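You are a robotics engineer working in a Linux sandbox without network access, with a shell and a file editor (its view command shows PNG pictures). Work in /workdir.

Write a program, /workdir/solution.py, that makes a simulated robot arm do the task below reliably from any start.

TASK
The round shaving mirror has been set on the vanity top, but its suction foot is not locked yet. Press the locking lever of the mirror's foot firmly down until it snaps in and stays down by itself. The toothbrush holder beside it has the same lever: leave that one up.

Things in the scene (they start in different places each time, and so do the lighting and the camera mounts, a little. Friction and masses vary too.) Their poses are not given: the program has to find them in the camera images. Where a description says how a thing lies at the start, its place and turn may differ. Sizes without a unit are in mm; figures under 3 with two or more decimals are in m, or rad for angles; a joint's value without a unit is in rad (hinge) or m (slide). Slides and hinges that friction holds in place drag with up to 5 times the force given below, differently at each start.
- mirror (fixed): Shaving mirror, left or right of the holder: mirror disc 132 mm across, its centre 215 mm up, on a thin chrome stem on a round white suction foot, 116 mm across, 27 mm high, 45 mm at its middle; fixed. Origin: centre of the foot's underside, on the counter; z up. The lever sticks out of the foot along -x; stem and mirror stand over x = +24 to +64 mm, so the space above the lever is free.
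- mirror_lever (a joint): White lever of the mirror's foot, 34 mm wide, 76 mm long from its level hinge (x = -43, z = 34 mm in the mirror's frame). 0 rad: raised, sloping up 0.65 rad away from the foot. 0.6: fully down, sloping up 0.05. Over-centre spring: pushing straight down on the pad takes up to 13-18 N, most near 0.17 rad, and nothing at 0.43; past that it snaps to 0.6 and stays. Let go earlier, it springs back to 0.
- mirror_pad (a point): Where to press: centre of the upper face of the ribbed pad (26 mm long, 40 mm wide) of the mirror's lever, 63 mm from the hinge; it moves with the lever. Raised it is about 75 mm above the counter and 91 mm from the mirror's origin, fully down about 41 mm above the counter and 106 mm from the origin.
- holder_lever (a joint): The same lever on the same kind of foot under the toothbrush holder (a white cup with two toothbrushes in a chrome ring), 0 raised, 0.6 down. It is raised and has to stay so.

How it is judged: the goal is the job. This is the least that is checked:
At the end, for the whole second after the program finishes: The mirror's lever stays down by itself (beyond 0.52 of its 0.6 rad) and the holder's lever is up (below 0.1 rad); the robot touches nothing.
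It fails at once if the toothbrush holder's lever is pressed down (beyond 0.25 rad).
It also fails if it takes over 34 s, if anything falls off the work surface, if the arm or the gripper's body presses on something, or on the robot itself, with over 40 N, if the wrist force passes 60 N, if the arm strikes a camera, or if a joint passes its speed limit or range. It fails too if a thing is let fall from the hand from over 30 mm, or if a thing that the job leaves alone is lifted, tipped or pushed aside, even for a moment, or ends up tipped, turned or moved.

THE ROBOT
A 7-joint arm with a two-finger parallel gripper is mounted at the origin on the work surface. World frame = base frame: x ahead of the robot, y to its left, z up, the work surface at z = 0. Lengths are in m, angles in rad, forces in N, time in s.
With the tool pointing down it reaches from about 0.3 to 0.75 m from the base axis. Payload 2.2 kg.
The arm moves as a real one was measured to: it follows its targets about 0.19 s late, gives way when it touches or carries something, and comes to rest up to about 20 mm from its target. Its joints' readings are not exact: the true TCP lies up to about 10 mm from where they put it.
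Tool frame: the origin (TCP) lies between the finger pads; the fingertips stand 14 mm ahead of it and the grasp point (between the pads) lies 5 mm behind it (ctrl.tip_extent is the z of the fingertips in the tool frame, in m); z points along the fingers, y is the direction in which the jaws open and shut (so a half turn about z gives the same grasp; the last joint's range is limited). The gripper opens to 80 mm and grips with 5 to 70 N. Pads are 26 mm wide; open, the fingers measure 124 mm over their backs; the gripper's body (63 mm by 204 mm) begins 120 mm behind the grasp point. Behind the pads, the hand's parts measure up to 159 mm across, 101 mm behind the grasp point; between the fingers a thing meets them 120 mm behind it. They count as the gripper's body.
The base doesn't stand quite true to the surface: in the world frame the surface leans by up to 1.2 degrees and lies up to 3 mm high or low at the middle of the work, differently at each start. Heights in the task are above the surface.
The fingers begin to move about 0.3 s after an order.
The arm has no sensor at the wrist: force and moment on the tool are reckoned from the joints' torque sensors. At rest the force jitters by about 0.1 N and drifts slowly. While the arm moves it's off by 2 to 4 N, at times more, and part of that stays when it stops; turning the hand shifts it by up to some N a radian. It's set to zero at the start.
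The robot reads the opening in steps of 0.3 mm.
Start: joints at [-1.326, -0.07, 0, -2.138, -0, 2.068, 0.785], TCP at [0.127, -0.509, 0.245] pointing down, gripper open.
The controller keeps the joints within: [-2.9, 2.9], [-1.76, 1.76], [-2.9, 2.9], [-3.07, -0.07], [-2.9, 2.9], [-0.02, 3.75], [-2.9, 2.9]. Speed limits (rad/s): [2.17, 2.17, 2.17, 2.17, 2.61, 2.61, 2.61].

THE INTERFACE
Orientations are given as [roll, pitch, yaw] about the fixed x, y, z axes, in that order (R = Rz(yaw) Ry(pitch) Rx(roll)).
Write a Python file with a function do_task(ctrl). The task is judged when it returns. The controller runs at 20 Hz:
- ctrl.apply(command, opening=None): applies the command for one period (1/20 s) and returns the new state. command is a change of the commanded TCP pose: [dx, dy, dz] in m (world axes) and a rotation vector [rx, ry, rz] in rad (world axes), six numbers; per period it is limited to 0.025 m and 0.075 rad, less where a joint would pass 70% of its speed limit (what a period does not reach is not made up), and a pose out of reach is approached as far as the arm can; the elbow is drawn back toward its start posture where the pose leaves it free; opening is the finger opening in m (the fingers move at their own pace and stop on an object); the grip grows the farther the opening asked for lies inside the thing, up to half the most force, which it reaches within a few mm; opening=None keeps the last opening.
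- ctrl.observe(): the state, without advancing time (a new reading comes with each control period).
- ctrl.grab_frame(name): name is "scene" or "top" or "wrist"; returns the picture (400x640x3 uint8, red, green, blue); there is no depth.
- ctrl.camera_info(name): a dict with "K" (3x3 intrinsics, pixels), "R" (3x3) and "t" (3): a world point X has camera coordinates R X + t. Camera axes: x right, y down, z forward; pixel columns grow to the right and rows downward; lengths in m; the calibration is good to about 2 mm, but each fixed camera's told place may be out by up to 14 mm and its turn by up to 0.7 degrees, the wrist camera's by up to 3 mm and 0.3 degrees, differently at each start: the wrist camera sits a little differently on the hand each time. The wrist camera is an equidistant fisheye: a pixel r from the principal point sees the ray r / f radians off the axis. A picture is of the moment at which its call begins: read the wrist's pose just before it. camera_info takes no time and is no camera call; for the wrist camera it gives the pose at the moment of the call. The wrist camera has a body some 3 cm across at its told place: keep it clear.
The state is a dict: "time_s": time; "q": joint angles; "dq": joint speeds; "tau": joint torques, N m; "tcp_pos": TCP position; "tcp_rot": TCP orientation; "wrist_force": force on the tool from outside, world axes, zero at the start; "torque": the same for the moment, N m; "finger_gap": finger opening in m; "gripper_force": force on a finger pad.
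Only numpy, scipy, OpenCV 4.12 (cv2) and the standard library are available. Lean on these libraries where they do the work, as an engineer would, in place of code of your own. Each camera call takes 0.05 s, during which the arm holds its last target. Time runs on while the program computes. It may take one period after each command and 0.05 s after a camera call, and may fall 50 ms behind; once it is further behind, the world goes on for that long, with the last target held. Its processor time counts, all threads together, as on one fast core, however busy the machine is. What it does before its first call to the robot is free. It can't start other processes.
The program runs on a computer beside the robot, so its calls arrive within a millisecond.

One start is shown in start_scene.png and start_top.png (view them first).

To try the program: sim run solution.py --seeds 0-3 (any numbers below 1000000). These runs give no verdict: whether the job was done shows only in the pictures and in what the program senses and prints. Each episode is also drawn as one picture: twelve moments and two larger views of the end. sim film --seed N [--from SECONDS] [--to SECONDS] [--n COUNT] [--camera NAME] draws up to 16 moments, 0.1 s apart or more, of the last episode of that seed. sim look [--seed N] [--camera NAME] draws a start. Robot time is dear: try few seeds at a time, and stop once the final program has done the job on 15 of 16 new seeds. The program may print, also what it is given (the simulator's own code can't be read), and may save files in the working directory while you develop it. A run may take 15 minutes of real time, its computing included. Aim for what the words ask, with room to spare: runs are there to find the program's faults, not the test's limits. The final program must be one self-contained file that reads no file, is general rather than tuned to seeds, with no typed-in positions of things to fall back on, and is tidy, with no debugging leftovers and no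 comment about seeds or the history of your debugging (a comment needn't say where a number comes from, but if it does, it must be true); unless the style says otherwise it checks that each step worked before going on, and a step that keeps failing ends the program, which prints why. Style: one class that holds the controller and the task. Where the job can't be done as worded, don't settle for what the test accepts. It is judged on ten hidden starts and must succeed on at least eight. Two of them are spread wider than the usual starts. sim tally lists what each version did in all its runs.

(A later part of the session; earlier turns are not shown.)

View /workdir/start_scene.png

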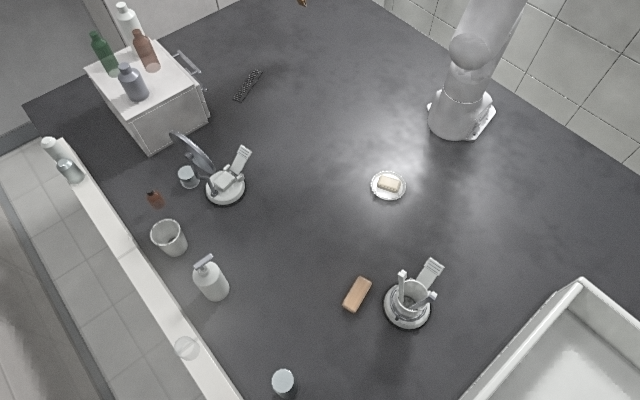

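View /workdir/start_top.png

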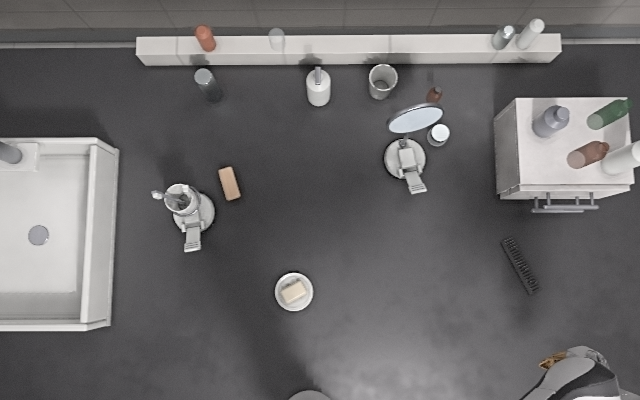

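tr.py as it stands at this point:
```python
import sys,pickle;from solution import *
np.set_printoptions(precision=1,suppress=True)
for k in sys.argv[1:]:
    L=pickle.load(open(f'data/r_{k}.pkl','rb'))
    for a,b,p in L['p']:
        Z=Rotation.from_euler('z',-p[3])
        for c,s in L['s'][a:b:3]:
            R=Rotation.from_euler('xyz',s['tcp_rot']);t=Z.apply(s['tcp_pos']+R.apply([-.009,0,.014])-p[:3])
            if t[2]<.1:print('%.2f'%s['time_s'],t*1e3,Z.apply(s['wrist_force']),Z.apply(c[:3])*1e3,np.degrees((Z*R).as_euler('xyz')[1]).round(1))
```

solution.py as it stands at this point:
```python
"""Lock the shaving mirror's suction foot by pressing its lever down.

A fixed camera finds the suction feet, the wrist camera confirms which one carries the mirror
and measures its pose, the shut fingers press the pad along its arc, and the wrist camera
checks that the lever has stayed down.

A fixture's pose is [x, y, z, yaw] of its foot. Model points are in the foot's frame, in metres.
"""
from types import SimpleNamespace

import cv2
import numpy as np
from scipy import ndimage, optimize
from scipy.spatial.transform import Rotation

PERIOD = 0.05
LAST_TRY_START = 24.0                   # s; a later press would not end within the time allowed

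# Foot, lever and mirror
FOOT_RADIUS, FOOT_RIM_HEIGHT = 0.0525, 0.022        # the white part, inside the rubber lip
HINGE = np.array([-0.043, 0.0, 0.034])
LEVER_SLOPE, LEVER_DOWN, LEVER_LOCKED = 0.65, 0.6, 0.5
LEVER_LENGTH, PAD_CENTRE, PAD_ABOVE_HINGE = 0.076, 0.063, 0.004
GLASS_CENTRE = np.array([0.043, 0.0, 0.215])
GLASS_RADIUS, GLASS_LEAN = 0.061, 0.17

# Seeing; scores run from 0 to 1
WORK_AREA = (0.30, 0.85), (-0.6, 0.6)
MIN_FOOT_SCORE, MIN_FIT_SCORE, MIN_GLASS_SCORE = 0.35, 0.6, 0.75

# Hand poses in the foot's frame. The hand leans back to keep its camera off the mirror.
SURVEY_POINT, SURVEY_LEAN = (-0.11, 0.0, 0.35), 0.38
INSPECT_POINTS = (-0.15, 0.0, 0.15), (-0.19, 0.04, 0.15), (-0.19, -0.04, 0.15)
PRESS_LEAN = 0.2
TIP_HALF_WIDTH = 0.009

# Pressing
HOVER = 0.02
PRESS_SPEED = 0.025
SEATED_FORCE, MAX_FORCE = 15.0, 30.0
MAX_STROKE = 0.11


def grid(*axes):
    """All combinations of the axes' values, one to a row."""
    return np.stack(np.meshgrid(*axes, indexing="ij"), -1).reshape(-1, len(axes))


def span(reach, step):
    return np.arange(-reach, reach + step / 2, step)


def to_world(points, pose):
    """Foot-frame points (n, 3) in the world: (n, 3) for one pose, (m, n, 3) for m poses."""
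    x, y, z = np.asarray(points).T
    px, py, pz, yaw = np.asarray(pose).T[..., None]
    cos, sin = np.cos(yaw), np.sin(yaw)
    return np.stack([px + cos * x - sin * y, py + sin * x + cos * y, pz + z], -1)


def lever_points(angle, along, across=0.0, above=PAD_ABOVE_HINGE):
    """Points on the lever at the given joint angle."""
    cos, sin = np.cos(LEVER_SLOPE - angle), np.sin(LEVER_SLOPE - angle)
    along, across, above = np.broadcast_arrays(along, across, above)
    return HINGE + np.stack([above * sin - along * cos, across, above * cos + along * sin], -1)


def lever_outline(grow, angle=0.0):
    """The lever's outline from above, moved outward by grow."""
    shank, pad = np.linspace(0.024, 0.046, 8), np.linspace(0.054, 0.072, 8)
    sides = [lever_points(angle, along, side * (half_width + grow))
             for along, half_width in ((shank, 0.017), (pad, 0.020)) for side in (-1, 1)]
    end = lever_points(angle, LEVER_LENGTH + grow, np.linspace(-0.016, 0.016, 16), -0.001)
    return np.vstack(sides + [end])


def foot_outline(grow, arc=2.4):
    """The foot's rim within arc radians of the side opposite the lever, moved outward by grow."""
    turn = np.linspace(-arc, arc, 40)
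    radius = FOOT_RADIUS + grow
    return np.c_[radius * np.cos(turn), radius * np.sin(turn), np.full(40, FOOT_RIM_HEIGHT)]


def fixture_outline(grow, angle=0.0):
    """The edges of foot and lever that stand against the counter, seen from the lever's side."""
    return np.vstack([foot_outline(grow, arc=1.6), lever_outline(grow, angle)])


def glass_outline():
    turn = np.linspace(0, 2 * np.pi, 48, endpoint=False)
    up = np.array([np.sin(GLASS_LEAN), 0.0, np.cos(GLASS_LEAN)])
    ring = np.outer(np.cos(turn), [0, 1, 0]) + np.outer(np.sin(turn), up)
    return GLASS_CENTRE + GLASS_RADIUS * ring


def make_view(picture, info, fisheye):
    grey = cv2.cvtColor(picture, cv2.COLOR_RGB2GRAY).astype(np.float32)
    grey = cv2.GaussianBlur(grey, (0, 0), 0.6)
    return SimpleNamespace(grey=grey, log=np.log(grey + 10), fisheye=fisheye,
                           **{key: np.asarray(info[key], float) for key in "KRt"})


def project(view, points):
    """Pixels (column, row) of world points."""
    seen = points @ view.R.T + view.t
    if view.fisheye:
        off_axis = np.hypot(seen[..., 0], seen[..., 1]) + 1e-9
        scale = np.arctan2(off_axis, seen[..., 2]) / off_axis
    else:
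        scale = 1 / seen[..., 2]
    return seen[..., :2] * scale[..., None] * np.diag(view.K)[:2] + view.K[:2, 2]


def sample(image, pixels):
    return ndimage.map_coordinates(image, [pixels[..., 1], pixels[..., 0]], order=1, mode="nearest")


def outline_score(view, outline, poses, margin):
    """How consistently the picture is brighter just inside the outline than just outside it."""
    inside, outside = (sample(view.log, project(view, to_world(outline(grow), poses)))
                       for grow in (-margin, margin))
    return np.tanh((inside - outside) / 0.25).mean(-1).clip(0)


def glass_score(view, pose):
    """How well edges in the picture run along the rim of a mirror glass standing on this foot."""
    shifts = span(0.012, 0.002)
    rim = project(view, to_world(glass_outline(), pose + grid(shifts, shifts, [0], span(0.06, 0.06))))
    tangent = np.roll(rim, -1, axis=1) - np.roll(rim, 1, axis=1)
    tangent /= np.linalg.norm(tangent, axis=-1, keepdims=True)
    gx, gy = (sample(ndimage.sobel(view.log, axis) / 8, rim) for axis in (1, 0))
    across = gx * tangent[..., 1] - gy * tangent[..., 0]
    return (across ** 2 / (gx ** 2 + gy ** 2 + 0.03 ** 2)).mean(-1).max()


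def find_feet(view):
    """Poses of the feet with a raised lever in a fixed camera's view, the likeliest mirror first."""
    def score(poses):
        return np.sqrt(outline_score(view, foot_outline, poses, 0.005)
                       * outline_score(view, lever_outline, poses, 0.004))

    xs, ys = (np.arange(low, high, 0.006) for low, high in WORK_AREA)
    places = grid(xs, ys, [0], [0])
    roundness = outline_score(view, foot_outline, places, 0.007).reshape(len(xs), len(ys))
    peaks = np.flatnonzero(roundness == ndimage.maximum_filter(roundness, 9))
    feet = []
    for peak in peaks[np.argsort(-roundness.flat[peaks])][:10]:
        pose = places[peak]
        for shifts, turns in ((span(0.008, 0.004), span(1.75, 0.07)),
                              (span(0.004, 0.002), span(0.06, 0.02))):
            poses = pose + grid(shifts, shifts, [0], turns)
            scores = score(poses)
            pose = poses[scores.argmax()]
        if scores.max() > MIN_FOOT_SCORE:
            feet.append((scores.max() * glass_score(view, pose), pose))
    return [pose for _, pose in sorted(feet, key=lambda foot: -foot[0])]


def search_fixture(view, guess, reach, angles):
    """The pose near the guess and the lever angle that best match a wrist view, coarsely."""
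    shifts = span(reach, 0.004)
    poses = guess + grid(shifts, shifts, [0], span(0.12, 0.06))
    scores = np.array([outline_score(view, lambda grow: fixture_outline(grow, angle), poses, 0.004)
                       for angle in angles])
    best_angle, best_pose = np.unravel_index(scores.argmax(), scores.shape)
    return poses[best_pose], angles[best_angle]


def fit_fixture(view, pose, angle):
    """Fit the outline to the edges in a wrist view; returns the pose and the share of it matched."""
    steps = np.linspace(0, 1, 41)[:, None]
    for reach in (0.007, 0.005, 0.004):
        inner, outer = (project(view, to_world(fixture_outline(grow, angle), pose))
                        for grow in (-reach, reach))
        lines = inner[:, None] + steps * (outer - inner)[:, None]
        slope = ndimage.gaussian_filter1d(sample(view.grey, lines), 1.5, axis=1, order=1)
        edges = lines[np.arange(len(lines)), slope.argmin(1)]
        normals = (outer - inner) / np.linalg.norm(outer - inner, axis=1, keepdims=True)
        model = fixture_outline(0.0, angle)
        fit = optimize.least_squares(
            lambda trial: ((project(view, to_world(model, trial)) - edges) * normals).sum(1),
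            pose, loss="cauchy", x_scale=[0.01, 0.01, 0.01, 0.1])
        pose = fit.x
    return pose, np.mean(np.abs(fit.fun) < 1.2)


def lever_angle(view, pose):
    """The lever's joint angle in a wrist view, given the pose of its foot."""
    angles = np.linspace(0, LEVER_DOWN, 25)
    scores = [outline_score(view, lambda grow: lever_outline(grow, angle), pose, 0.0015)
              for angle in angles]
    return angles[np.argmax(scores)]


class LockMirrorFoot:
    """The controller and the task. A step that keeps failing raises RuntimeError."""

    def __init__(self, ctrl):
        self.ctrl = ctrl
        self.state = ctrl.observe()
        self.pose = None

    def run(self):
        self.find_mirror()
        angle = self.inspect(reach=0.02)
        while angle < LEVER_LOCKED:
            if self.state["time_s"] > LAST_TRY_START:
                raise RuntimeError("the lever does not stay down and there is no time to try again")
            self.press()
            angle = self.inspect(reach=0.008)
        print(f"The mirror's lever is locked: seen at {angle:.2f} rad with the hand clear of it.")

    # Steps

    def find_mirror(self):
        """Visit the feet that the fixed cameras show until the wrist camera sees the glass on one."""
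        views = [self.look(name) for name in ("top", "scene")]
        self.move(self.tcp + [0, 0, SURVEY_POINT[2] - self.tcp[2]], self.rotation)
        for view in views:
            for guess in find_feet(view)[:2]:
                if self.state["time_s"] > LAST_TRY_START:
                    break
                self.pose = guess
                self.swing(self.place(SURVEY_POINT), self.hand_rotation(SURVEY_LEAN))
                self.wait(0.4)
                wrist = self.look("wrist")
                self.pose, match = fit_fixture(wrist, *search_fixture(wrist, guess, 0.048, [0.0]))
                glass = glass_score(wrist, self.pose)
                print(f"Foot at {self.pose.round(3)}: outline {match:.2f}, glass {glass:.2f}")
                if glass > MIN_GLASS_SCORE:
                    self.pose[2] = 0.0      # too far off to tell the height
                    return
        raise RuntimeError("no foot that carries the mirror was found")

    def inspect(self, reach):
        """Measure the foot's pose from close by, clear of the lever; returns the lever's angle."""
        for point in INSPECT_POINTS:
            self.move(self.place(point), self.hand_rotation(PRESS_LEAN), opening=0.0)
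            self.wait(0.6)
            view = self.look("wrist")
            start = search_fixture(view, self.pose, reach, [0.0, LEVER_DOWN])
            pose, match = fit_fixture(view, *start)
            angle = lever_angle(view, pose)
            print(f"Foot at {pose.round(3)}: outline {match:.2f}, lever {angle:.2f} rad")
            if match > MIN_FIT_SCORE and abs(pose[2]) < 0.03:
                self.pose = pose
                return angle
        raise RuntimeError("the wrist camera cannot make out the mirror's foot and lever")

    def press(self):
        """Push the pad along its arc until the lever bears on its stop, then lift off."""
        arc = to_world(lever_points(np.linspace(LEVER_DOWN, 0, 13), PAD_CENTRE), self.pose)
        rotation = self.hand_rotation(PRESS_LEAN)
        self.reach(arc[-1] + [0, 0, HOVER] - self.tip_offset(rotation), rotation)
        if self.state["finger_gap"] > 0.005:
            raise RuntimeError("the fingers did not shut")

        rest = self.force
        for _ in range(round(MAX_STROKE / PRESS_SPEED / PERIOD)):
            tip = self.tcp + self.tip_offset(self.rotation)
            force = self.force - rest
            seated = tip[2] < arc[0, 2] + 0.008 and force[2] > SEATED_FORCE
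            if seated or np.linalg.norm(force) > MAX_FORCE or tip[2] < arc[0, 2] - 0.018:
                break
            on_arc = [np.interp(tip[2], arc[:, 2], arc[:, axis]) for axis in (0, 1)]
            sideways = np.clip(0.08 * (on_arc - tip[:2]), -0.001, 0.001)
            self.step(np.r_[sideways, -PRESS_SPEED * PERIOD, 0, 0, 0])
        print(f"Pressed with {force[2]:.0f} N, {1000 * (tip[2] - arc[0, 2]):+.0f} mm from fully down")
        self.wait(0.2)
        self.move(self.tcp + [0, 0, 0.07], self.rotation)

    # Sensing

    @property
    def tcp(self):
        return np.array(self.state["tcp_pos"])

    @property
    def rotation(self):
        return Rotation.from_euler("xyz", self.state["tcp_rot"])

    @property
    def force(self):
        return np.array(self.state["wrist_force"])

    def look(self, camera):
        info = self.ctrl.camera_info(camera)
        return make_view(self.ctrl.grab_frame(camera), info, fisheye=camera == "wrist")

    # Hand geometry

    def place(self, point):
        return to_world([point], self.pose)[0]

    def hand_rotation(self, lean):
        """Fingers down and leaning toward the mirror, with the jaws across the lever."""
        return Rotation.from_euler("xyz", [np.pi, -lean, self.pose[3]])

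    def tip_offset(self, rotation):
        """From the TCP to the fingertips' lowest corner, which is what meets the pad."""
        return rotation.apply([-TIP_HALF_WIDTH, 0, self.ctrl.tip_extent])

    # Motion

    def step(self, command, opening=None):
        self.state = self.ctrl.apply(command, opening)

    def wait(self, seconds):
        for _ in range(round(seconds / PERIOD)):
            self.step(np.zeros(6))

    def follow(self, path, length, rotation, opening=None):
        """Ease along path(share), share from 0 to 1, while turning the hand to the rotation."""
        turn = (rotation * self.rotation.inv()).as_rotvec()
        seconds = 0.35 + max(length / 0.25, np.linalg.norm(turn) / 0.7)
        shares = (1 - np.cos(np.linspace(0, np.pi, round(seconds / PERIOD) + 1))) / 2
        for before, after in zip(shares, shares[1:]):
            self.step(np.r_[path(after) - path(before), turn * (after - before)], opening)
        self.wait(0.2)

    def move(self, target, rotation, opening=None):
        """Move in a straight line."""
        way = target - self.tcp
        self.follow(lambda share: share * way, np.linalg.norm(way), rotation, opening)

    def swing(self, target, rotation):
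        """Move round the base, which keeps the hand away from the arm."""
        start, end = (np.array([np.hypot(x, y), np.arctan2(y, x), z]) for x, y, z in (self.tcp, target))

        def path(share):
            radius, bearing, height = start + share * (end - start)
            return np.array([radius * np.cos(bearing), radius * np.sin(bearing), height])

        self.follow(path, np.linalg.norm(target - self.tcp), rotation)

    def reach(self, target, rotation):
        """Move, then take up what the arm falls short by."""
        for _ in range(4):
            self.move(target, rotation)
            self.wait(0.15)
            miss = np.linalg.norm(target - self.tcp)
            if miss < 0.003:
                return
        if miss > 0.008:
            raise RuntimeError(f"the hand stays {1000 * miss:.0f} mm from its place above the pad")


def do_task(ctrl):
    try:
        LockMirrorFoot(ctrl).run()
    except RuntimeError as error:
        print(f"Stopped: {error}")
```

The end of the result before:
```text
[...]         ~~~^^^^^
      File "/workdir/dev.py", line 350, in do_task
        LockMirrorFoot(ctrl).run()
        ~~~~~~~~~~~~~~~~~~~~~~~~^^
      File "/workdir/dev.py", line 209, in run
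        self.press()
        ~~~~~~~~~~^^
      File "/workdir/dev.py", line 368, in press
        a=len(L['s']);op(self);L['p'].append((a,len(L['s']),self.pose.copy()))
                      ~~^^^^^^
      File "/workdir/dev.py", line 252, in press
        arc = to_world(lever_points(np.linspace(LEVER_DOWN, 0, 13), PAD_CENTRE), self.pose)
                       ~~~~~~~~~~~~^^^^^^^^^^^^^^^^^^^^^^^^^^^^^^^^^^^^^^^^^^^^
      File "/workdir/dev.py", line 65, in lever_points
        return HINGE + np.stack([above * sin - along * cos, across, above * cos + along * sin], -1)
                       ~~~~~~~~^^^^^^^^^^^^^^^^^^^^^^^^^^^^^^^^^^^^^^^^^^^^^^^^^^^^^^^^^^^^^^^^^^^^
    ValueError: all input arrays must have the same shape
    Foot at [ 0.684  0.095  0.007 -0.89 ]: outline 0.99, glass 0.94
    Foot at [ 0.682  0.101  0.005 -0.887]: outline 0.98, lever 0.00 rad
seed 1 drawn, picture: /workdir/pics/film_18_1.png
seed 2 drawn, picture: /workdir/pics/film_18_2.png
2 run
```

```bash
cd /workdir; python3 - <<'E'
s=open('solution.py').read()
s=s.replace("""    cos, sin = np.cos(LEVER_SLOPE - angle), np.sin(LEVER_SLOPE - angle)
    along, across, above = np.broadcast_arrays(along, across, above)
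""","""    angle, along, across = np.broadcast_arrays(angle, along, across)
    cos, sin = np.cos(LEVER_SLOPE - angle), np.sin(LEVER_SLOPE - angle)
""")
open('solution.py','w').write(s)
from solution import *
print(lever_points(np.array([0,.6]),.063),lever_outline(0).shape)
E
cat solution.py wrap.txt > dev.py; sim run dev.py --seeds 1-2; python3 tr.py $(ls data | grep r_ | cut -c3-8)
```

```text
[[-0.09073253  0.          0.07531108]
 [-0.10572135  0.          0.04114369]] (48, 3)
seed 1: ran (16.13 s, 0.48 s of it while the program computed)
  peaks (forces smoothed over 0.04 s; joint_speed as a share of its limit): {'wrist_N': 33.5, 'joint_speed': 0.3}
  printed:
    Foot at [ 0.519 -0.314 -0.01   0.546]: outline 0.98, glass 0.89
    Foot at [ 0.521 -0.306 -0.009  0.545]: outline 0.97, lever 0.00 rad
    Pressed with 30 N, +10 mm from fully down
    Foot at [ 0.52  -0.306 -0.006  0.554]: outline 0.95, lever 0.55 rad
    The mirror's lever is locked: seen at 0.55 rad with the hand clear of it.
    8bfe38
seed 2: ran (17.18 s, 0.43 s of it while the program computed)
  peaks (forces smoothed over 0.04 s; joint_speed as a share of its limit): {'wrist_N': 18.51, 'joint_speed': 0.28}
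  printed:
    Foot at [ 0.684  0.095  0.007 -0.889]: outline 0.99, glass 0.94
    Foot at [ 0.682  0.101  0.005 -0.887]: outline 0.98, lever 0.00 rad
    Pressed with 21 N, -1 mm from fully down
    Foot at [ 0.682  0.101  0.005 -0.893]: outline 0.98, lever 0.60 rad
    The mirror's lever is locked: seen at 0.60 rad with the hand clear of it.
    d9fdbf
seed 1 drawn, picture: /workdir/pics/film_20_1.png
seed 2 drawn, picture: /workdir/pics/film_20_2.png
2 run
8.18 [-91.4   2.9  97.9] [4.  5.7 1.6] [0. 0. 0.] -11.5
8.33 [-90.4   2.9  95.1] [2.7 6.3 2.4] [0. 0. 0.] -11.4
8.48 [-90.4   2.5  95.3] [2.3 6.6 2. ] [-0.  -0.2 -1.2] -11.4
8.63 [-90.3   2.1  95.3] [2.1 7.2 2.3] [-0.  -0.2 -1.2] -11.4
8.78 [-90.5   1.5  94.2] [3.4 8.  3.5] [-0.  -0.1 -1.2] -11.4
8.93 [-90.6   1.   93. ] [3.1 8.2 5.2] [-0.  -0.1 -1.2] -11.4
9.08 [-90.8   0.5  91.5] [4.1 7.2 6. ] [-0.  -0.1 -1.2] -11.4
9.23 [-91.   -0.1  89.6] [4.3 7.7 7.8] [ 0.  -0.  -1.2] -11.3
9.38 [-91.2  -0.7  87.8] [4.  8.9 8.6] [ 0.   0.  -1.2] -11.3
9.53 [-91.2  -1.3  86.1] [4.3 8.6 9.8] [ 0.   0.1 -1.2] -11.3
9.68 [-90.9  -1.9  84.3] [ 4.8  8.5 11.3] [ 0.   0.1 -1.2] -11.2
9.83 [-90.6  -2.5  82.4] [ 3.1  9.2 12.4] [-0.   0.2 -1.2] -11.2
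9.98 [-90.4  -3.1  80.5] [ 2.3  9.1 11.9] [-0.   0.2 -1.2] -11.2
10.13 [-90.4  -3.5  78.5] [ 3.1  8.3 14.1] [-0.   0.3 -1.2] -11.2
10.28 [-90.9  -3.7  76.4] [ 3.1  7.9 14.3] [-0.   0.3 -1.2] -11.1
10.43 [-91.7  -3.8  73.8] [ 2.9  8.  15.1] [ 0.   0.3 -1.2] -11.0
10.58 [-92.6  -3.8  70. ] [ 2.8  7.8 12.8] [-0.1  0.3 -1.2] -10.9
10.73 [-94.7  -3.4  62.7] [3.6 4.1 5.3] [-0.3  0.3 -1.2] -10.8
10.88 [-95.4  -1.5  51.9] [ 1.  13.4 23.5] [-0.6  0.  -1.2] -10.5
11.03 [-95.4  -1.4  52.9] [ 4.   8.3 12.1] [-0.6  0.1 -1.2] -10.6
11.18 [-95.5  -1.4  52.8] [ 4.6  8.3 13.3] [-0.6  0.1 -1.2] -10.6
11.33 [-95.5  -1.4  52.5] [ 4.3  8.7 16. ] [-0.6  0.1 -1.2] -10.7
11.48 [-95.6  -1.5  52.2] [ 4.7  9.  18.8] [-0.6  0.1 -1.2] -10.8
11.63 [-95.6  -1.5  51.9] [ 4.9 10.  21.2] [-0.6  0.1 -1.2] -11.0
11.78 [-95.7  -1.6  51.7] [ 4.8 10.7 23.4] [-0.6  0.1 -1.2] -11.2
11.93 [-95.7  -1.6  51.4] [ 4.8 11.1 26.3] [-0.6  0.1 -1.2] -11.3
12.08 [-95.8  -1.6  51.1] [ 4.9 11.6 29.3] [-0.6  0.1 -1.2] -11.5
12.23 [-95.9  -1.6  50.9] [ 5.2 13.1 32. ] [-0.6  0.1 -1.2] -11.6
12.38 [-95.9  -1.7  50.8] [ 5.2 13.2 33.6] [0. 0. 0.] -11.8
12.53 [-95.9  -1.7  50.8] [ 5.1 13.3 33.8] [0. 0. 3.] -11.8
12.68 [-95.9  -1.7  51.4] [ 5.7 12.6 28.2] [0.  0.  7.5] -11.9
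12.83 [-96.   -1.7  52.7] [ 6.5  9.6 14.8] [0.  0.  8.2] -11.9
12.98 [-96.7  -1.4  54.8] [5.7 4.7 2.1] [0.  0.  4.8] -11.9
13.13 [-103.1   -0.6   58.3] [3.8 5.5 0.4] [0. 0. 0.] -11.5
13.28 [-107.    -1.    63.8] [4.8 6.8 0.6] [0. 0. 0.] -11.5
8.78 [-91.9  -7.7  97. ] [ 1.2  0.2 -1. ] [0. 0. 0.] -11.5
8.93 [-92.2  -7.   96.2] [ 1.2  1.  -0. ] [0. 0. 0.] -11.4
9.08 [-93.   -5.8  97. ] [ 0.5  0.4 -0.2] [ 0.2  1.1 -0.1] -11.3
9.23 [-93.3  -4.6  97.8] [ 0.9 -0.9 -0.8] [ 0.2  1.1 -0.1] -11.3
9.38 [-93.   -2.1  98.8] [-0.6 -1.2 -0.1] [0. 0. 0.] -11.4
9.53 [-92.7  -0.1  98.6] [ 0.4 -2.4  0.5] [0. 0. 0.] -11.4
9.68 [-92.5   0.4  97.9] [-0.  -1.6  1.1] [0. 0. 0.] -11.4
9.83 [-92.4   0.5  97.8] [-0.3 -1.6  1.2] [ 0.3 -0.1 -0.5] -11.4
9.98 [-91.9   0.4  97.4] [ 0.2 -1.6  0.6] [ 0.2 -0.  -0.4] -11.4
10.13 [-91.    0.3  96.2] [ 0.4 -0.6  0.1] [0. 0. 0.] -11.5
10.28 [-90.6   0.3  95.2] [ 0.1 -0.7 -0.1] [0. 0. 0.] -11.5
10.43 [-90.6   0.5  95.1] [ 0.5 -0.7 -0. ] [-0.  -0.  -1.3] -11.5
10.58 [-90.6   0.4  94.8] [ 0.6 -0.7  0.1] [-0.  -0.  -1.3] -11.5
10.73 [-90.8  -0.2  92.3] [0.4 1.  0.2] [ 0.   0.  -1.3] -11.4
10.88 [-90.7  -0.   88.6] [ 0.6 -0.7  0.2] [ 0.   0.  -1.3] -11.4
11.03 [-90.6   0.2  84.5] [ 1.7 -0.9  0.8] [-0.  -0.  -1.3] -11.4
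11.18 [-90.4   0.6  80.7] [0.5 0.2 2.6] [-0.  -0.  -1.3] -11.4
11.33 [-89.3   1.   79.7] [ 0.5 -0.8  4. ] [-0.1 -0.1 -1.3] -11.5
11.48 [-88.6   1.5  78.4] [ 0.6 -1.6  5.1] [-0.2 -0.1 -1.3] -11.6
11.63 [-88.    2.   76.9] [-0.2 -1.1  5.1] [-0.2 -0.1 -1.3] -11.6
11.78 [-87.7   2.4  75.1] [ 1.5 -0.8  7.1] [-0.2 -0.2 -1.3] -11.7
11.93 [-87.4   2.9  73.5] [ 0.9 -1.3  8.5] [-0.3 -0.2 -1.3] -11.8
12.08 [-87.4   3.3  72. ] [ 2.  -1.1  8.7] [-0.5 -0.3 -1.3] -11.8
12.23 [-87.9   3.5  70.5] [ 1.4 -1.  10.1] [-0.5 -0.3 -1.3] -11.9
12.38 [-89.    3.5  69.2] [ 1.7 -1.3 11.6] [-0.5 -0.3 -1.3] -11.9
12.53 [-90.1   3.6  67.7] [ 2.1 -1.4 12.1] [-0.5 -0.3 -1.3] -12.0
12.68 [-91.2   3.6  66. ] [ 2.  -2.3 13.6] [-0.5 -0.3 -1.3] -12.0
12.83 [-92.5   3.6  63.9] [ 1.1 -2.8 14.4] [-0.5 -0.3 -1.3] -12.0
12.98 [-94.1   3.7  61.1] [ 1.1 -1.4 13.5] [-0.5 -0.3 -1.3] -12.0
13.13 [-96.4   3.7  56.5] [ 0.9 -0.6 10.8] [-0.5 -0.3 -1.3] -12.0
13.28 [-100.6    1.7   45.2] [-0.4  1.6  2.4] [-0.4 -0.3 -1.3] -11.6
13.43 [-101.     1.6   41.4] [ 0.4 -4.   9.4] [0. 0. 0.] -11.7
13.58 [-101.     1.3   41.1] [-0.  -2.1 10.6] [0. 0. 1.] -11.7
13.73 [-101.     1.4   41.2] [-0.  -1.5  9.5] [0.  0.  6.3] -11.7
13.88 [-101.     1.9   42.9] [ 1.  -0.8  1.3] [0.  0.  8.4] -11.7
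14.03 [-101.5    1.5   49. ] [ 0.   0.1 -2.8] [0.  0.  6.3] -11.6
14.18 [-101.7    1.6   67. ] [ 1.3  1.  -1.2] [0. 0. 1.] -11.7
14.33 [-101.9    1.8   84.5] [-0.4  0.8 -0.5] [0. 0. 0.] -11.8
```

```bash
cd /workdir; cat > ov.py <<'E'
import sys,pickle;from solution import *
T=[]
for k in sys.argv[1:]:
    L=pickle.load(open(f'data/r_{k}.pkl','rb'));row=[]
    for n,f,i in [L['f'][3],L['f'][-1]]:
        v=make_view(f,i,True);p,a=search_fixture(v,L['p'][0][2],.008,[0,.6]);p,m=fit_fixture(v,p,a)
        c=project(v,to_world([[-.035,0,.04]],p)[0]);K=4
        im=cv2.resize(cv2.getRectSubPix(f,(120,200),tuple(c)),None,fx=K,fy=K,interpolation=cv2.INTER_CUBIC)
        for u in project(v,to_world(fixture_outline(0,a),p)): cv2.circle(im,tuple(np.round((u-c+[60,100])*K-.5).astype(int)),1,(255,0,0),-1)
        row.append(im)
    T.append(np.hstack(row))
cv2.imwrite('m.png',np.hstack(T)[:,:,::-1])
E
python3 ov.py 8bfe38 d9fdbf; sim film --seed 1 --from 8.4 --to 12.4 --n 6 --camera wrist;  sim film --seed 2 --from 10.6 --to 13.7 --n 6 --camera scene
python3 -c "
import glob,pickle,os,cv2,numpy as np
for f in sorted(glob.glob('data/s_*.pkl'),key=os.path.getmtime):
    im=pickle.load(open(f,'rb'))['wrist'][0].astype(int);m=(im[...,0]-im[...,2]>35)
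    o=[]
    for a,b in((240,340),(350,450)):
        y,x=np.nonzero(m[210:300,a:b]);o.append((x[y<y.min()+2].mean()+a,y.min()+210))
    print(f,np.round(o,1).ravel(),round(o[1][0]-o[0][0],1))
"
```

View /workdir/m.png

```text
picture: /workdir/pics/part_0_1.png
picture: /workdir/pics/part_1_2.png
data/s_d9fdbf.pkl [282.5 230.  411.7 229. ] 129.2
data/s_8bfe38.pkl [277.8 230.  408.4 229. ] 130.6
data/s_1ee163.pkl [282.1 223.  413.2 222. ] 131.2
data/s_608c63.pkl [282.3 230.  414.4 228. ] 132.1
data/s_49fa48.pkl [281.7 226.  411.2 225. ] 129.5
data/s_2878ea.pkl [281.4 228.  412.3 227. ] 130.9
data/s_ce4a95.pkl [280.3 227.  410.4 226. ] 130.1
data/s_f3a6a3.pkl [280.4 228.  411.2 228. ] 130.8
data/s_572426.pkl [282.4 229.  413.9 226. ] 131.5
data/s_fc7e90.pkl [278.8 228.  408.3 228. ] 129.6
data/s_23b0cf.pkl [282.8 231.  413.1 230. ] 130.3
data/s_ecda50.pkl [280.8 226.  411.8 225. ] 131.1
data/s_16b08b.pkl [282.9 229.  414.8 227. ] 131.9
data/s_d395c1.pkl [282.3 229.  411.9 227. ] 129.6
```

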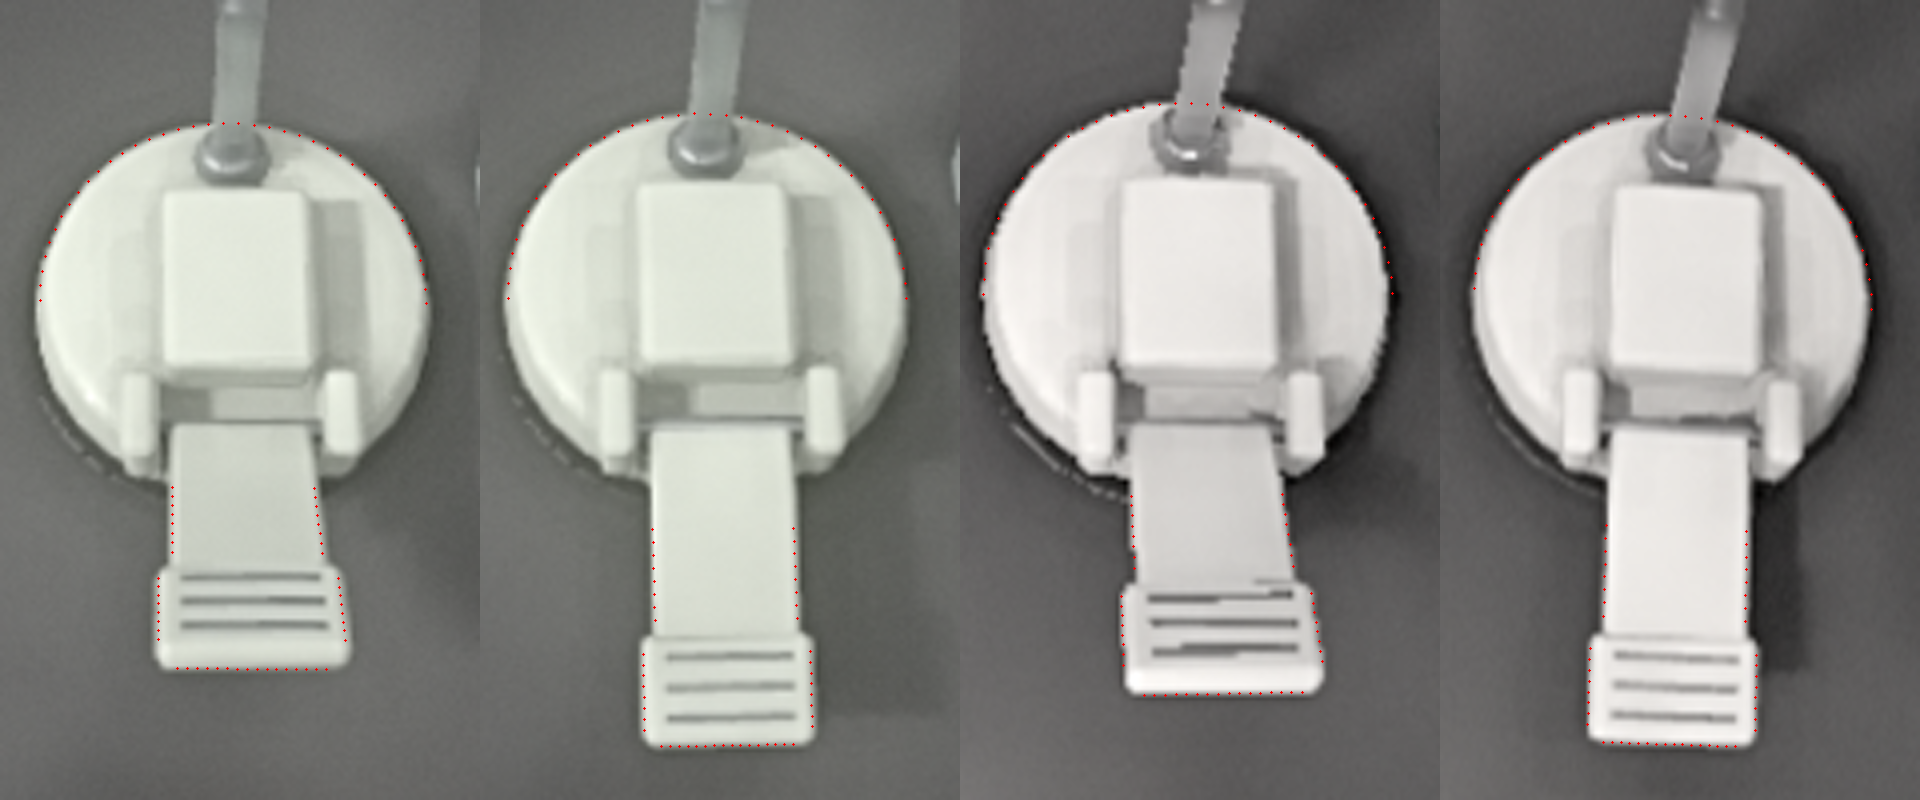

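View /workdir/pics/part_0_1.png

View /workdir/pics/part_1_2.png

```bash
cd /workdir; cat > t6.py <<'E'
import sys,pickle;from solution import *
np.set_printoptions(precision=4,suppress=True)
def fit2(view,pose,angle,mode):
    steps = np.linspace(0, 1, 61)[:, None];x=np.r_[pose,0,0]
    def W(g,x):
        P=fixture_outline(g,angle)
        return to_world(Rotation.from_euler('y',x[4]).apply(P),x[:4])
    for reach in (.005,.004,.004):
        inner,outer=(project(view,W(g,x)) for g in(-reach,reach))
        lines = inner[:, None] + steps * (outer - inner)[:, None]
        slope = ndimage.gaussian_filter1d(sample(view.grey, lines), 3, axis=1, order=1)
        edges = lines[np.arange(len(lines)), slope.argmin(1)]
        n = (outer - inner) / np.linalg.norm(outer - inner, axis=1, keepdims=True)
        o=optimize.least_squares(lambda y:np.r_[((project(view,W(0,y))-edges)*n).sum(1)+y[5],y[4]*(1 if mode&1 else 1e3)*.1,y[5]*(1 if mode&2 else 1e4)*.01],x,loss='soft_l1',x_scale=[.01,.01,.01,.1,.1,1]);x=o.x
    return x,np.std(o.fun).round(2)
for k in sys.argv[1:]:
    L=pickle.load(open(f'data/r_{k}.pkl','rb'))
    for (n,f,i),a in [(L['f'][3],0),(L['f'][-1],.6)]:
        for m in range(4): print(k,a,m,*fit2(make_view(f,i,True),L['p'][0][2],a,m))
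E
python3 t6.py 8bfe38 d9fdbf
```

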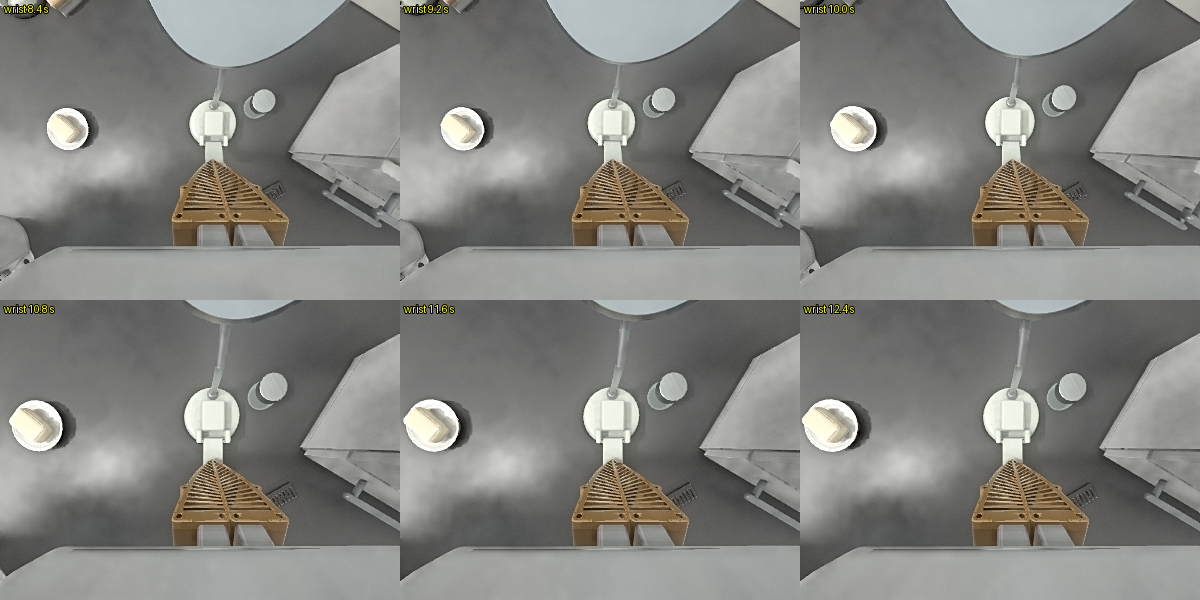

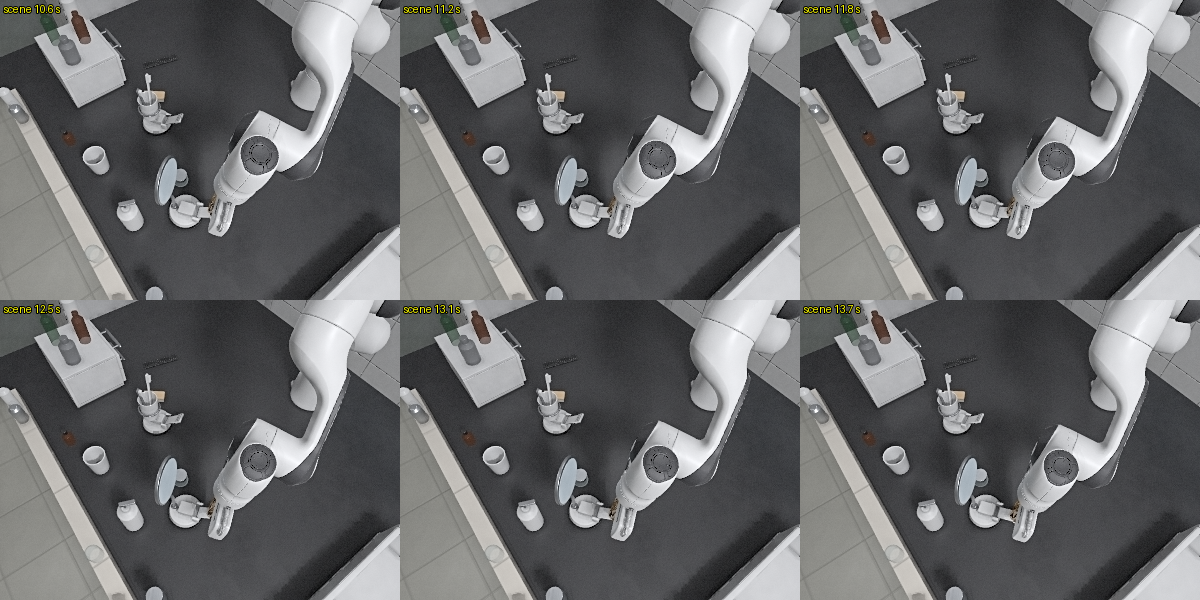

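```text
8bfe38 0 0 [ 0.5194 -0.3068 -0.0058  0.5448  0.0225  0.0006] 0.64
8bfe38 0 1 [ 0.5189 -0.3071 -0.0048  0.5441  0.029   0.0004] 0.58
8bfe38 0 2 [ 0.5228 -0.3053 -0.0163  0.5481 -0.0021  1.3115] 0.44
8bfe38 0 3 [ 0.5235 -0.305  -0.0184  0.5486 -0.0088  1.5068] 0.43
8bfe38 0.6 0 [ 0.5196 -0.3066 -0.0048  0.552   0.0189  0.0009] 0.69
8bfe38 0.6 1 [ 0.5189 -0.307  -0.0034  0.5491  0.0438  0.0004] 0.64
8bfe38 0.6 2 [ 0.5211 -0.3062 -0.0106  0.5544 -0.0025  0.9701] 0.56
8bfe38 0.6 3 [ 0.5227 -0.3055 -0.0154  0.5603 -0.0453  1.5704] 0.52
d9fdbf 0 0 [ 0.6818  0.1011  0.0045 -0.8858 -0.0053  0.0001] 0.44
d9fdbf 0 1 [ 0.682   0.1008  0.004  -0.8852 -0.01    0.0002] 0.45
d9fdbf 0 2 [ 0.6821  0.1006  0.0028 -0.8849 -0.0099  0.2607] 0.45
d9fdbf 0 3 [ 0.6837  0.0979 -0.005  -0.8797 -0.0428  1.1151] 0.39
d9fdbf 0.6 0 [ 0.6822  0.1009  0.0048 -0.8921 -0.0031  0.0002] 0.61
d9fdbf 0.6 1 [ 0.6823  0.1007  0.0045 -0.8911 -0.011   0.0003] 0.62
d9fdbf 0.6 2 [ 0.6823  0.1006  0.0039 -0.8916 -0.0058  0.1633] 0.6
d9fdbf 0.6 3 [ 0.6842  0.0974 -0.0063 -0.8798 -0.1117  1.476 ] 0.61
```

```bash
cd /workdir; python3 - <<'E'
s=open('solution.py').read()
s=s.replace("TIP_HALF_WIDTH = 0.009","TIP_HALF_WIDTH = 0.013")
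s=s.replace("""HOVER = 0.02
PRESS_SPEED = 0.025
SEATED_FORCE, MAX_FORCE = 15.0, 30.0
MAX_STROKE = 0.11
""","""HOVER = 0.03
PRESS_SPEED, MAX_STROKE = 0.028, 0.14
SEATED_FORCE, MAX_FORCE = 15.0, 30.0
STALL_PERIODS, STALL_TRAVEL = 6, 0.0015
HEIGHT_DOUBT = 0.02                     # how far the pad may be from the height it was seen at
""")
a=s.index("        rest = self.force");b=s.index("            on_arc =")
s=s[:a]+"""        rest = self.force
        heights = []                    # of the fingertips, above the pad when it is fully down
        for _ in range(round(MAX_STROKE / PRESS_SPEED / PERIOD)):
            tip = self.tcp + self.tip_offset(self.rotation)
            force = self.force - rest
            heights.append(tip[2] - arc[0, 2])
            stalled = np.ptp(heights[-STALL_PERIODS - 1:]) < STALL_TRAVEL
            seated = stalled and force[2] > SEATED_FORCE and heights[-1] < HEIGHT_DOUBT
            if seated or np.linalg.norm(force) > MAX_FORCE or heights[-1] < -HEIGHT_DOUBT:
                break
"""+s[b:]
s=s.replace("{1000 * (tip[2] - arc[0, 2]):+.0f} mm from fully down","{1000 * heights[-1]:+.0f} mm from the expected stop")
s=s.replace("""        self.wait(0.2)
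        self.move(self.tcp + [0, 0, 0.07], self.rotation)""","""        self.move(self.tcp + [0, 0, 0.09], self.rotation)""")
open('solution.py','w').write(s)
s=open('wrap.txt').read()
s=s.replace("    _do(C())","""    om=LockMirrorFoot.move
    def move(self,t,r,opening=None):
        if self.tcp[2]<.075: C().grab_frame('wrist')
        om(self,t,r,opening)
    LockMirrorFoot.move=move
    _do(C());LockMirrorFoot.move=om""")
open('wrap2.txt','w').write(s)
E
sed -i 's/-.009,0/-.013,0/' tr.py; cat solution.py wrap2.txt > dev.py; sim run dev.py --seeds 1;  sim run dev.py --seeds 3-5
```

```text
seed 1: ran (15.98 s, 0.48 s of it while the program computed)
  peaks (forces smoothed over 0.04 s; joint_speed as a share of its limit): {'wrist_N': 23.43, 'joint_speed': 0.3}
  printed:
    Foot at [ 0.519 -0.314 -0.01   0.546]: outline 0.98, glass 0.89
    Foot at [ 0.521 -0.306 -0.009  0.545]: outline 0.97, lever 0.00 rad
    Pressed with 16 N, +10 mm from the expected stop
    Foot at [ 0.52  -0.306 -0.006  0.553]: outline 0.97, lever 0.52 rad
    The mirror's lever is locked: seen at 0.52 rad with the hand clear of it.
    8bfe38
seed 1 drawn, picture: /workdir/pics/film_21_1.png
1 run
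seed 3: ran (16.72 s, 0.77 s of it while the program computed)
  peaks (forces smoothed over 0.04 s; joint_speed as a share of its limit): {'wrist_N': 21.7, 'joint_speed': 0.26}
  printed:
    Foot at [ 0.543 -0.33  -0.004  0.11 ]: outline 0.99, glass 0.94
    Foot at [ 0.546 -0.321 -0.002  0.12 ]: outline 0.98, lever 0.00 rad
    Pressed with 16 N, -3 mm from the expected stop
    Foot at [ 0.548 -0.321 -0.004  0.126]: outline 0.98, lever 0.55 rad
    The mirror's lever is locked: seen at 0.55 rad with the hand clear of it.
    2878ea
seed 4: ran (18.02 s, 1.77 s of it while the program computed)
  peaks (forces smoothed over 0.04 s; joint_speed as a share of its limit): {'wrist_N': 20.85, 'joint_speed': 0.25}
  printed:
    Foot at [ 0.562  0.179  0.005 -0.177]: outline 0.99, glass 0.93
    Foot at [ 0.56   0.188  0.002 -0.162]: outline 1.00, lever 0.00 rad
    Pressed with 17 N, -1 mm from the expected stop
    Foot at [ 0.561  0.188  0.002 -0.156]: outline 0.98, lever 0.57 rad
    The mirror's lever is locked: seen at 0.57 rad with the hand clear of it.
    49fa48
seed 5: ran (16.49 s, 0.69 s of it while the program computed)
  peaks (forces smoothed over 0.04 s; joint_speed as a share of its limit): {'wrist_N': 22.21, 'joint_speed': 0.29}
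  printed:
    Foot at [ 0.546 -0.148 -0.    -0.13 ]: outline 0.99, glass 0.94
    Foot at [ 0.548 -0.138 -0.002 -0.117]: outline 0.98, lever 0.00 rad
    Pressed with 20 N, -2 mm from the expected stop
    Foot at [ 0.549 -0.138 -0.002 -0.118]: outline 0.99, lever 0.57 rad
    The mirror's lever is locked: seen at 0.57 rad with the hand clear of it.
    1ee163
seed 3 drawn, picture: /workdir/pics/film_24_3.png
seed 4 drawn, picture: /workdir/pics/film_24_4.png
seed 5 drawn, picture: /workdir/pics/film_24_5.png
3 run
```

```bash
cd /workdir; cat > t7.py <<'E'
import sys,pickle;from solution import *
np.set_printoptions(precision=4,suppress=True)
T=[]
for k in sys.argv[1:]:
    L=pickle.load(open(f'data/r_{k}.pkl','rb'));p=L['p'][0][2]
    n,f,i=L['f'][4];v=make_view(f,i,True)
    c=project(v,to_world([[-.045,0,.04]],p)[0]);K=3
    im=cv2.resize(cv2.getRectSubPix(f,(160,260),tuple(c)),None,fx=K,fy=K,interpolation=cv2.INTER_CUBIC)
    for u in project(v,to_world(fixture_outline(0,.6),p)): cv2.circle(im,tuple(np.round((u-c+[80,130])*K-.5).astype(int)),1,(255,0,0),-1)
    T.append(im)
    for j in (3,-1):
      v=make_view(*L['f'][j][1:],True)
      print(k,j,[(round(float(outline_score(v,lambda g:fixture_outline(g,a),search_fixture(v,p,.008,[a])[0],.004)),2),*fit_fixture(v,*search_fixture(v,p,.008,[a]))) for a in (0,.6)])
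cv2.imwrite('m.png',np.hstack(T)[:,:,::-1])
E
python3 t7.py 8bfe38 2878ea 49fa48 1ee163; python3 tr.py 8bfe38 2878ea
```

View /workdir/m.png

```text
8bfe38 3 [(0.94, array([ 0.5212, -0.306 , -0.009 ,  0.5454]), np.float64(0.9659090909090909)), (0.54, array([ 0.5198, -0.3067, -0.0069,  0.5307]), np.float64(0.6022727272727273))]
8bfe38 -1 [(0.71, array([ 0.5196, -0.3062, -0.0053,  0.5401]), np.float64(0.7613636363636364)), (0.95, array([ 0.5202, -0.306 , -0.0056,  0.5533]), np.float64(0.9659090909090909))]
2878ea 3 [(0.95, array([ 0.5464, -0.3214, -0.0021,  0.1203]), np.float64(0.9772727272727273)), (0.61, array([ 0.5488, -0.3214, -0.0061,  0.1196]), np.float64(0.6136363636363636))]
2878ea -1 [(0.69, array([ 0.5532, -0.3215, -0.0134,  0.1072]), np.float64(0.7840909090909091)), (0.97, array([ 0.5478, -0.3215, -0.0039,  0.1262]), np.float64(0.9772727272727273))]
49fa48 3 [(0.97, array([ 0.5599,  0.188 ,  0.0024, -0.1609]), np.float64(1.0)), (0.6, array([ 0.5644,  0.1869, -0.0058, -0.1082]), np.float64(0.6818181818181818))]
49fa48 -1 [(0.69, array([ 0.5663,  0.1867, -0.0079, -0.1745]), np.float64(0.8181818181818182)), (0.97, array([ 0.5608,  0.1884,  0.0021, -0.1558]), np.float64(0.9772727272727273))]
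1ee163 3 [(0.95, array([ 0.5478, -0.1383, -0.0019, -0.1175]), np.float64(0.9772727272727273)), (0.58, array([ 0.5489, -0.1385, -0.0039, -0.1205]), np.float64(0.6704545454545454))]
1ee163 -1 [(0.69, array([ 0.5545, -0.1398, -0.0125, -0.1387]), np.float64(0.7727272727272727)), (0.97, array([ 0.5485, -0.1382, -0.0019, -0.1179]), np.float64(0.9886363636363636))]
9.68 [-92.5   0.4  97.9] [4.4 6.  2.7] [ 0.1 -0.  -1.4] -11.3
9.83 [-92.9  -0.1  93.3] [2.4 6.5 2.6] [ 0.2 -0.  -1.4] -11.2
9.98 [-93.1  -0.6  91. ] [2.7 7.6 4.2] [ 0.2  0.  -1.4] -11.1
10.13 [-93.   -1.1  90.2] [3.2 7.1 5.7] [ 0.2  0.1 -1.4] -11.1
10.28 [-92.4  -1.9  88.2] [3.5 6.7 6.5] [ 0.1  0.1 -1.4] -11.1
10.43 [-91.5  -2.6  86. ] [3.9 7.2 8.5] [ 0.1  0.2 -1.4] -11.1
10.58 [-90.7  -3.3  83.9] [4.7 8.  9.1] [ 0.   0.2 -1.4] -11.1
10.73 [-90.1  -3.9  82. ] [ 4.5  7.1 10.2] [-0.   0.3 -1.4] -11.1
10.88 [-89.5  -4.4  80. ] [ 5.4  7.  11.6] [-0.1  0.3 -1.4] -11.1
11.03 [-89.1  -4.9  78.1] [ 5.2  8.1 12.4] [-0.1  0.4 -1.4] -11.1
11.18 [-89.3  -5.2  76.2] [ 4.1  8.  14.3] [-0.1  0.4 -1.4] -11.0
11.33 [-90.   -5.1  74.3] [ 2.8  7.2 15.4] [-0.1  0.4 -1.4] -11.0
11.48 [-91.   -5.1  72.1] [ 2.3  6.3 16.3] [-0.2  0.4 -1.4] -10.9
11.63 [-92.4  -4.9  68.8] [ 1.1  6.5 14.8] [-0.2  0.4 -1.4] -10.8
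11.78 [-95.   -4.3  61.6] [1.9 4.2 6. ] [-0.3  0.4 -1.4] -10.7
11.93 [-95.5  -2.1  51. ] [-1.3 12.8 24.5] [-0.6  0.1 -1.4] -10.5
12.08 [-95.6  -1.8  51.8] [ 2.   6.5 15.3] [-0.6  0.1 -1.4] -10.5
12.23 [-95.7  -1.8  51.6] [ 2.6  7.6 17.7] [-0.6  0.1 -1.4] -10.6
12.43 [-95.7  -1.9  51.4] [ 2.3  8.3 20.4] [0.  0.  5.4] -10.8
12.58 [-95.7  -2.2  52.3] [ 2.6  9.2 13.2] [0.  0.  9.5] -10.8
12.73 [-95.7  -1.3  55.1] [3.1 6.  1. ] [0.  0.  9.5] -10.9
12.88 [-94.8   1.5  67. ] [ 3.6  6.1 -1.9] [0.  0.  5.4] -11.1
13.03 [-93.1   1.2  90.3] [3.2 5.5 1. ] [0. 0. 0.] -11.4
9.92 [-91.8   0.3  98.9] [-2.3 -0.6 -0.4] [ 0.1  0.  -1.4] -11.2
10.07 [-92.4   1.1  94.7] [-1.9  0.4 -0.8] [ 0.1 -0.1 -1.4] -11.0
10.22 [-92.4   0.8  90.7] [-1.9 -0.9 -0.7] [ 0.1 -0.1 -1.4] -11.0
10.37 [-92.2   0.5  86.5] [-3.2 -0.8 -1.1] [ 0.1 -0.  -1.4] -10.9
10.52 [-92.2   0.1  82.2] [-3.   0.1 -0.1] [ 0.1 -0.  -1.4] -10.8
10.67 [-92.   -0.3  78. ] [-1.9 -0.5 -0.8] [ 0.1  0.  -1.4] -10.8
10.82 [-91.   -0.9  75.8] [-1.8 -0.   1.8] [ 0.1  0.1 -1.4] -10.8
10.97 [-90.   -1.3  74.6] [-2.1  0.9  2.8] [-0.1  0.1 -1.4] -10.9
11.12 [-89.3  -1.9  72.7] [-1.4  0.6  4. ] [-0.2  0.1 -1.4] -11.0
11.27 [-88.6  -2.5  70.7] [-2.2  0.7  4.5] [-0.4  0.2 -1.4] -11.0
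11.42 [-87.9  -3.   68.9] [-2.4  1.   5.8] [-0.6  0.2 -1.4] -11.1
11.57 [-87.2  -3.5  67.1] [-2.9  1.9  6.9] [-0.7  0.3 -1.4] -11.2
11.72 [-87.5  -3.6  65.5] [-3.7  1.8  9.1] [-0.8  0.3 -1.4] -11.2
11.87 [-88.3  -3.5  64. ] [-2.9  1.4 10.4] [-0.8  0.3 -1.4] -11.2
12.02 [-89.4  -3.4  62.3] [-2.6  1.6 11.8] [-0.8  0.3 -1.4] -11.4
12.17 [-90.6  -3.3  60.3] [-1.2  1.3 11.9] [-0.8  0.3 -1.4] -11.5
12.32 [-92.2  -3.2  57.4] [-1.4  0.3 12. ] [-0.8  0.3 -1.4] -11.6
12.47 [-94.6  -3.   52.3] [-1.3 -0.7  8.3] [-0.7  0.2 -1.4] -11.6
12.62 [-100.8   -0.1   38.9] [ 1.6 -0.9  3.1] [-0.6  0.2 -1.4] -11.0
12.77 [-100.    -0.6   38.4] [-3.1 -0.3 10.7] [-0.5  0.1 -1.4] -11.4
12.92 [-99.9  -0.6  38. ] [-3.7  1.5 13.7] [-0.5  0.1 -1.4] -11.6
13.12 [-99.9  -0.7  37.7] [-4.7  2.9 17.3] [0.  0.  3.3] -11.8
13.27 [-99.8  -0.9  38.2] [-4.7  2.8 12.1] [0.  0.  8.5] -11.8
13.42 [-99.9  -0.5  40.4] [-1.6 -0.9 -1.9] [ 0.  0. 10.] -11.9
13.57 [-102.1    2.2   48.4] [-1.1  0.  -5.1] [0.  0.  7.1] -11.6
13.72 [-103.     2.4   70. ] [-1.9 -1.  -3.7] [0.  0.  1.1] -11.6
13.87 [-102.8    2.3   90.3] [-1.1  0.1 -2.9] [0. 0. 0.] -12.0
```

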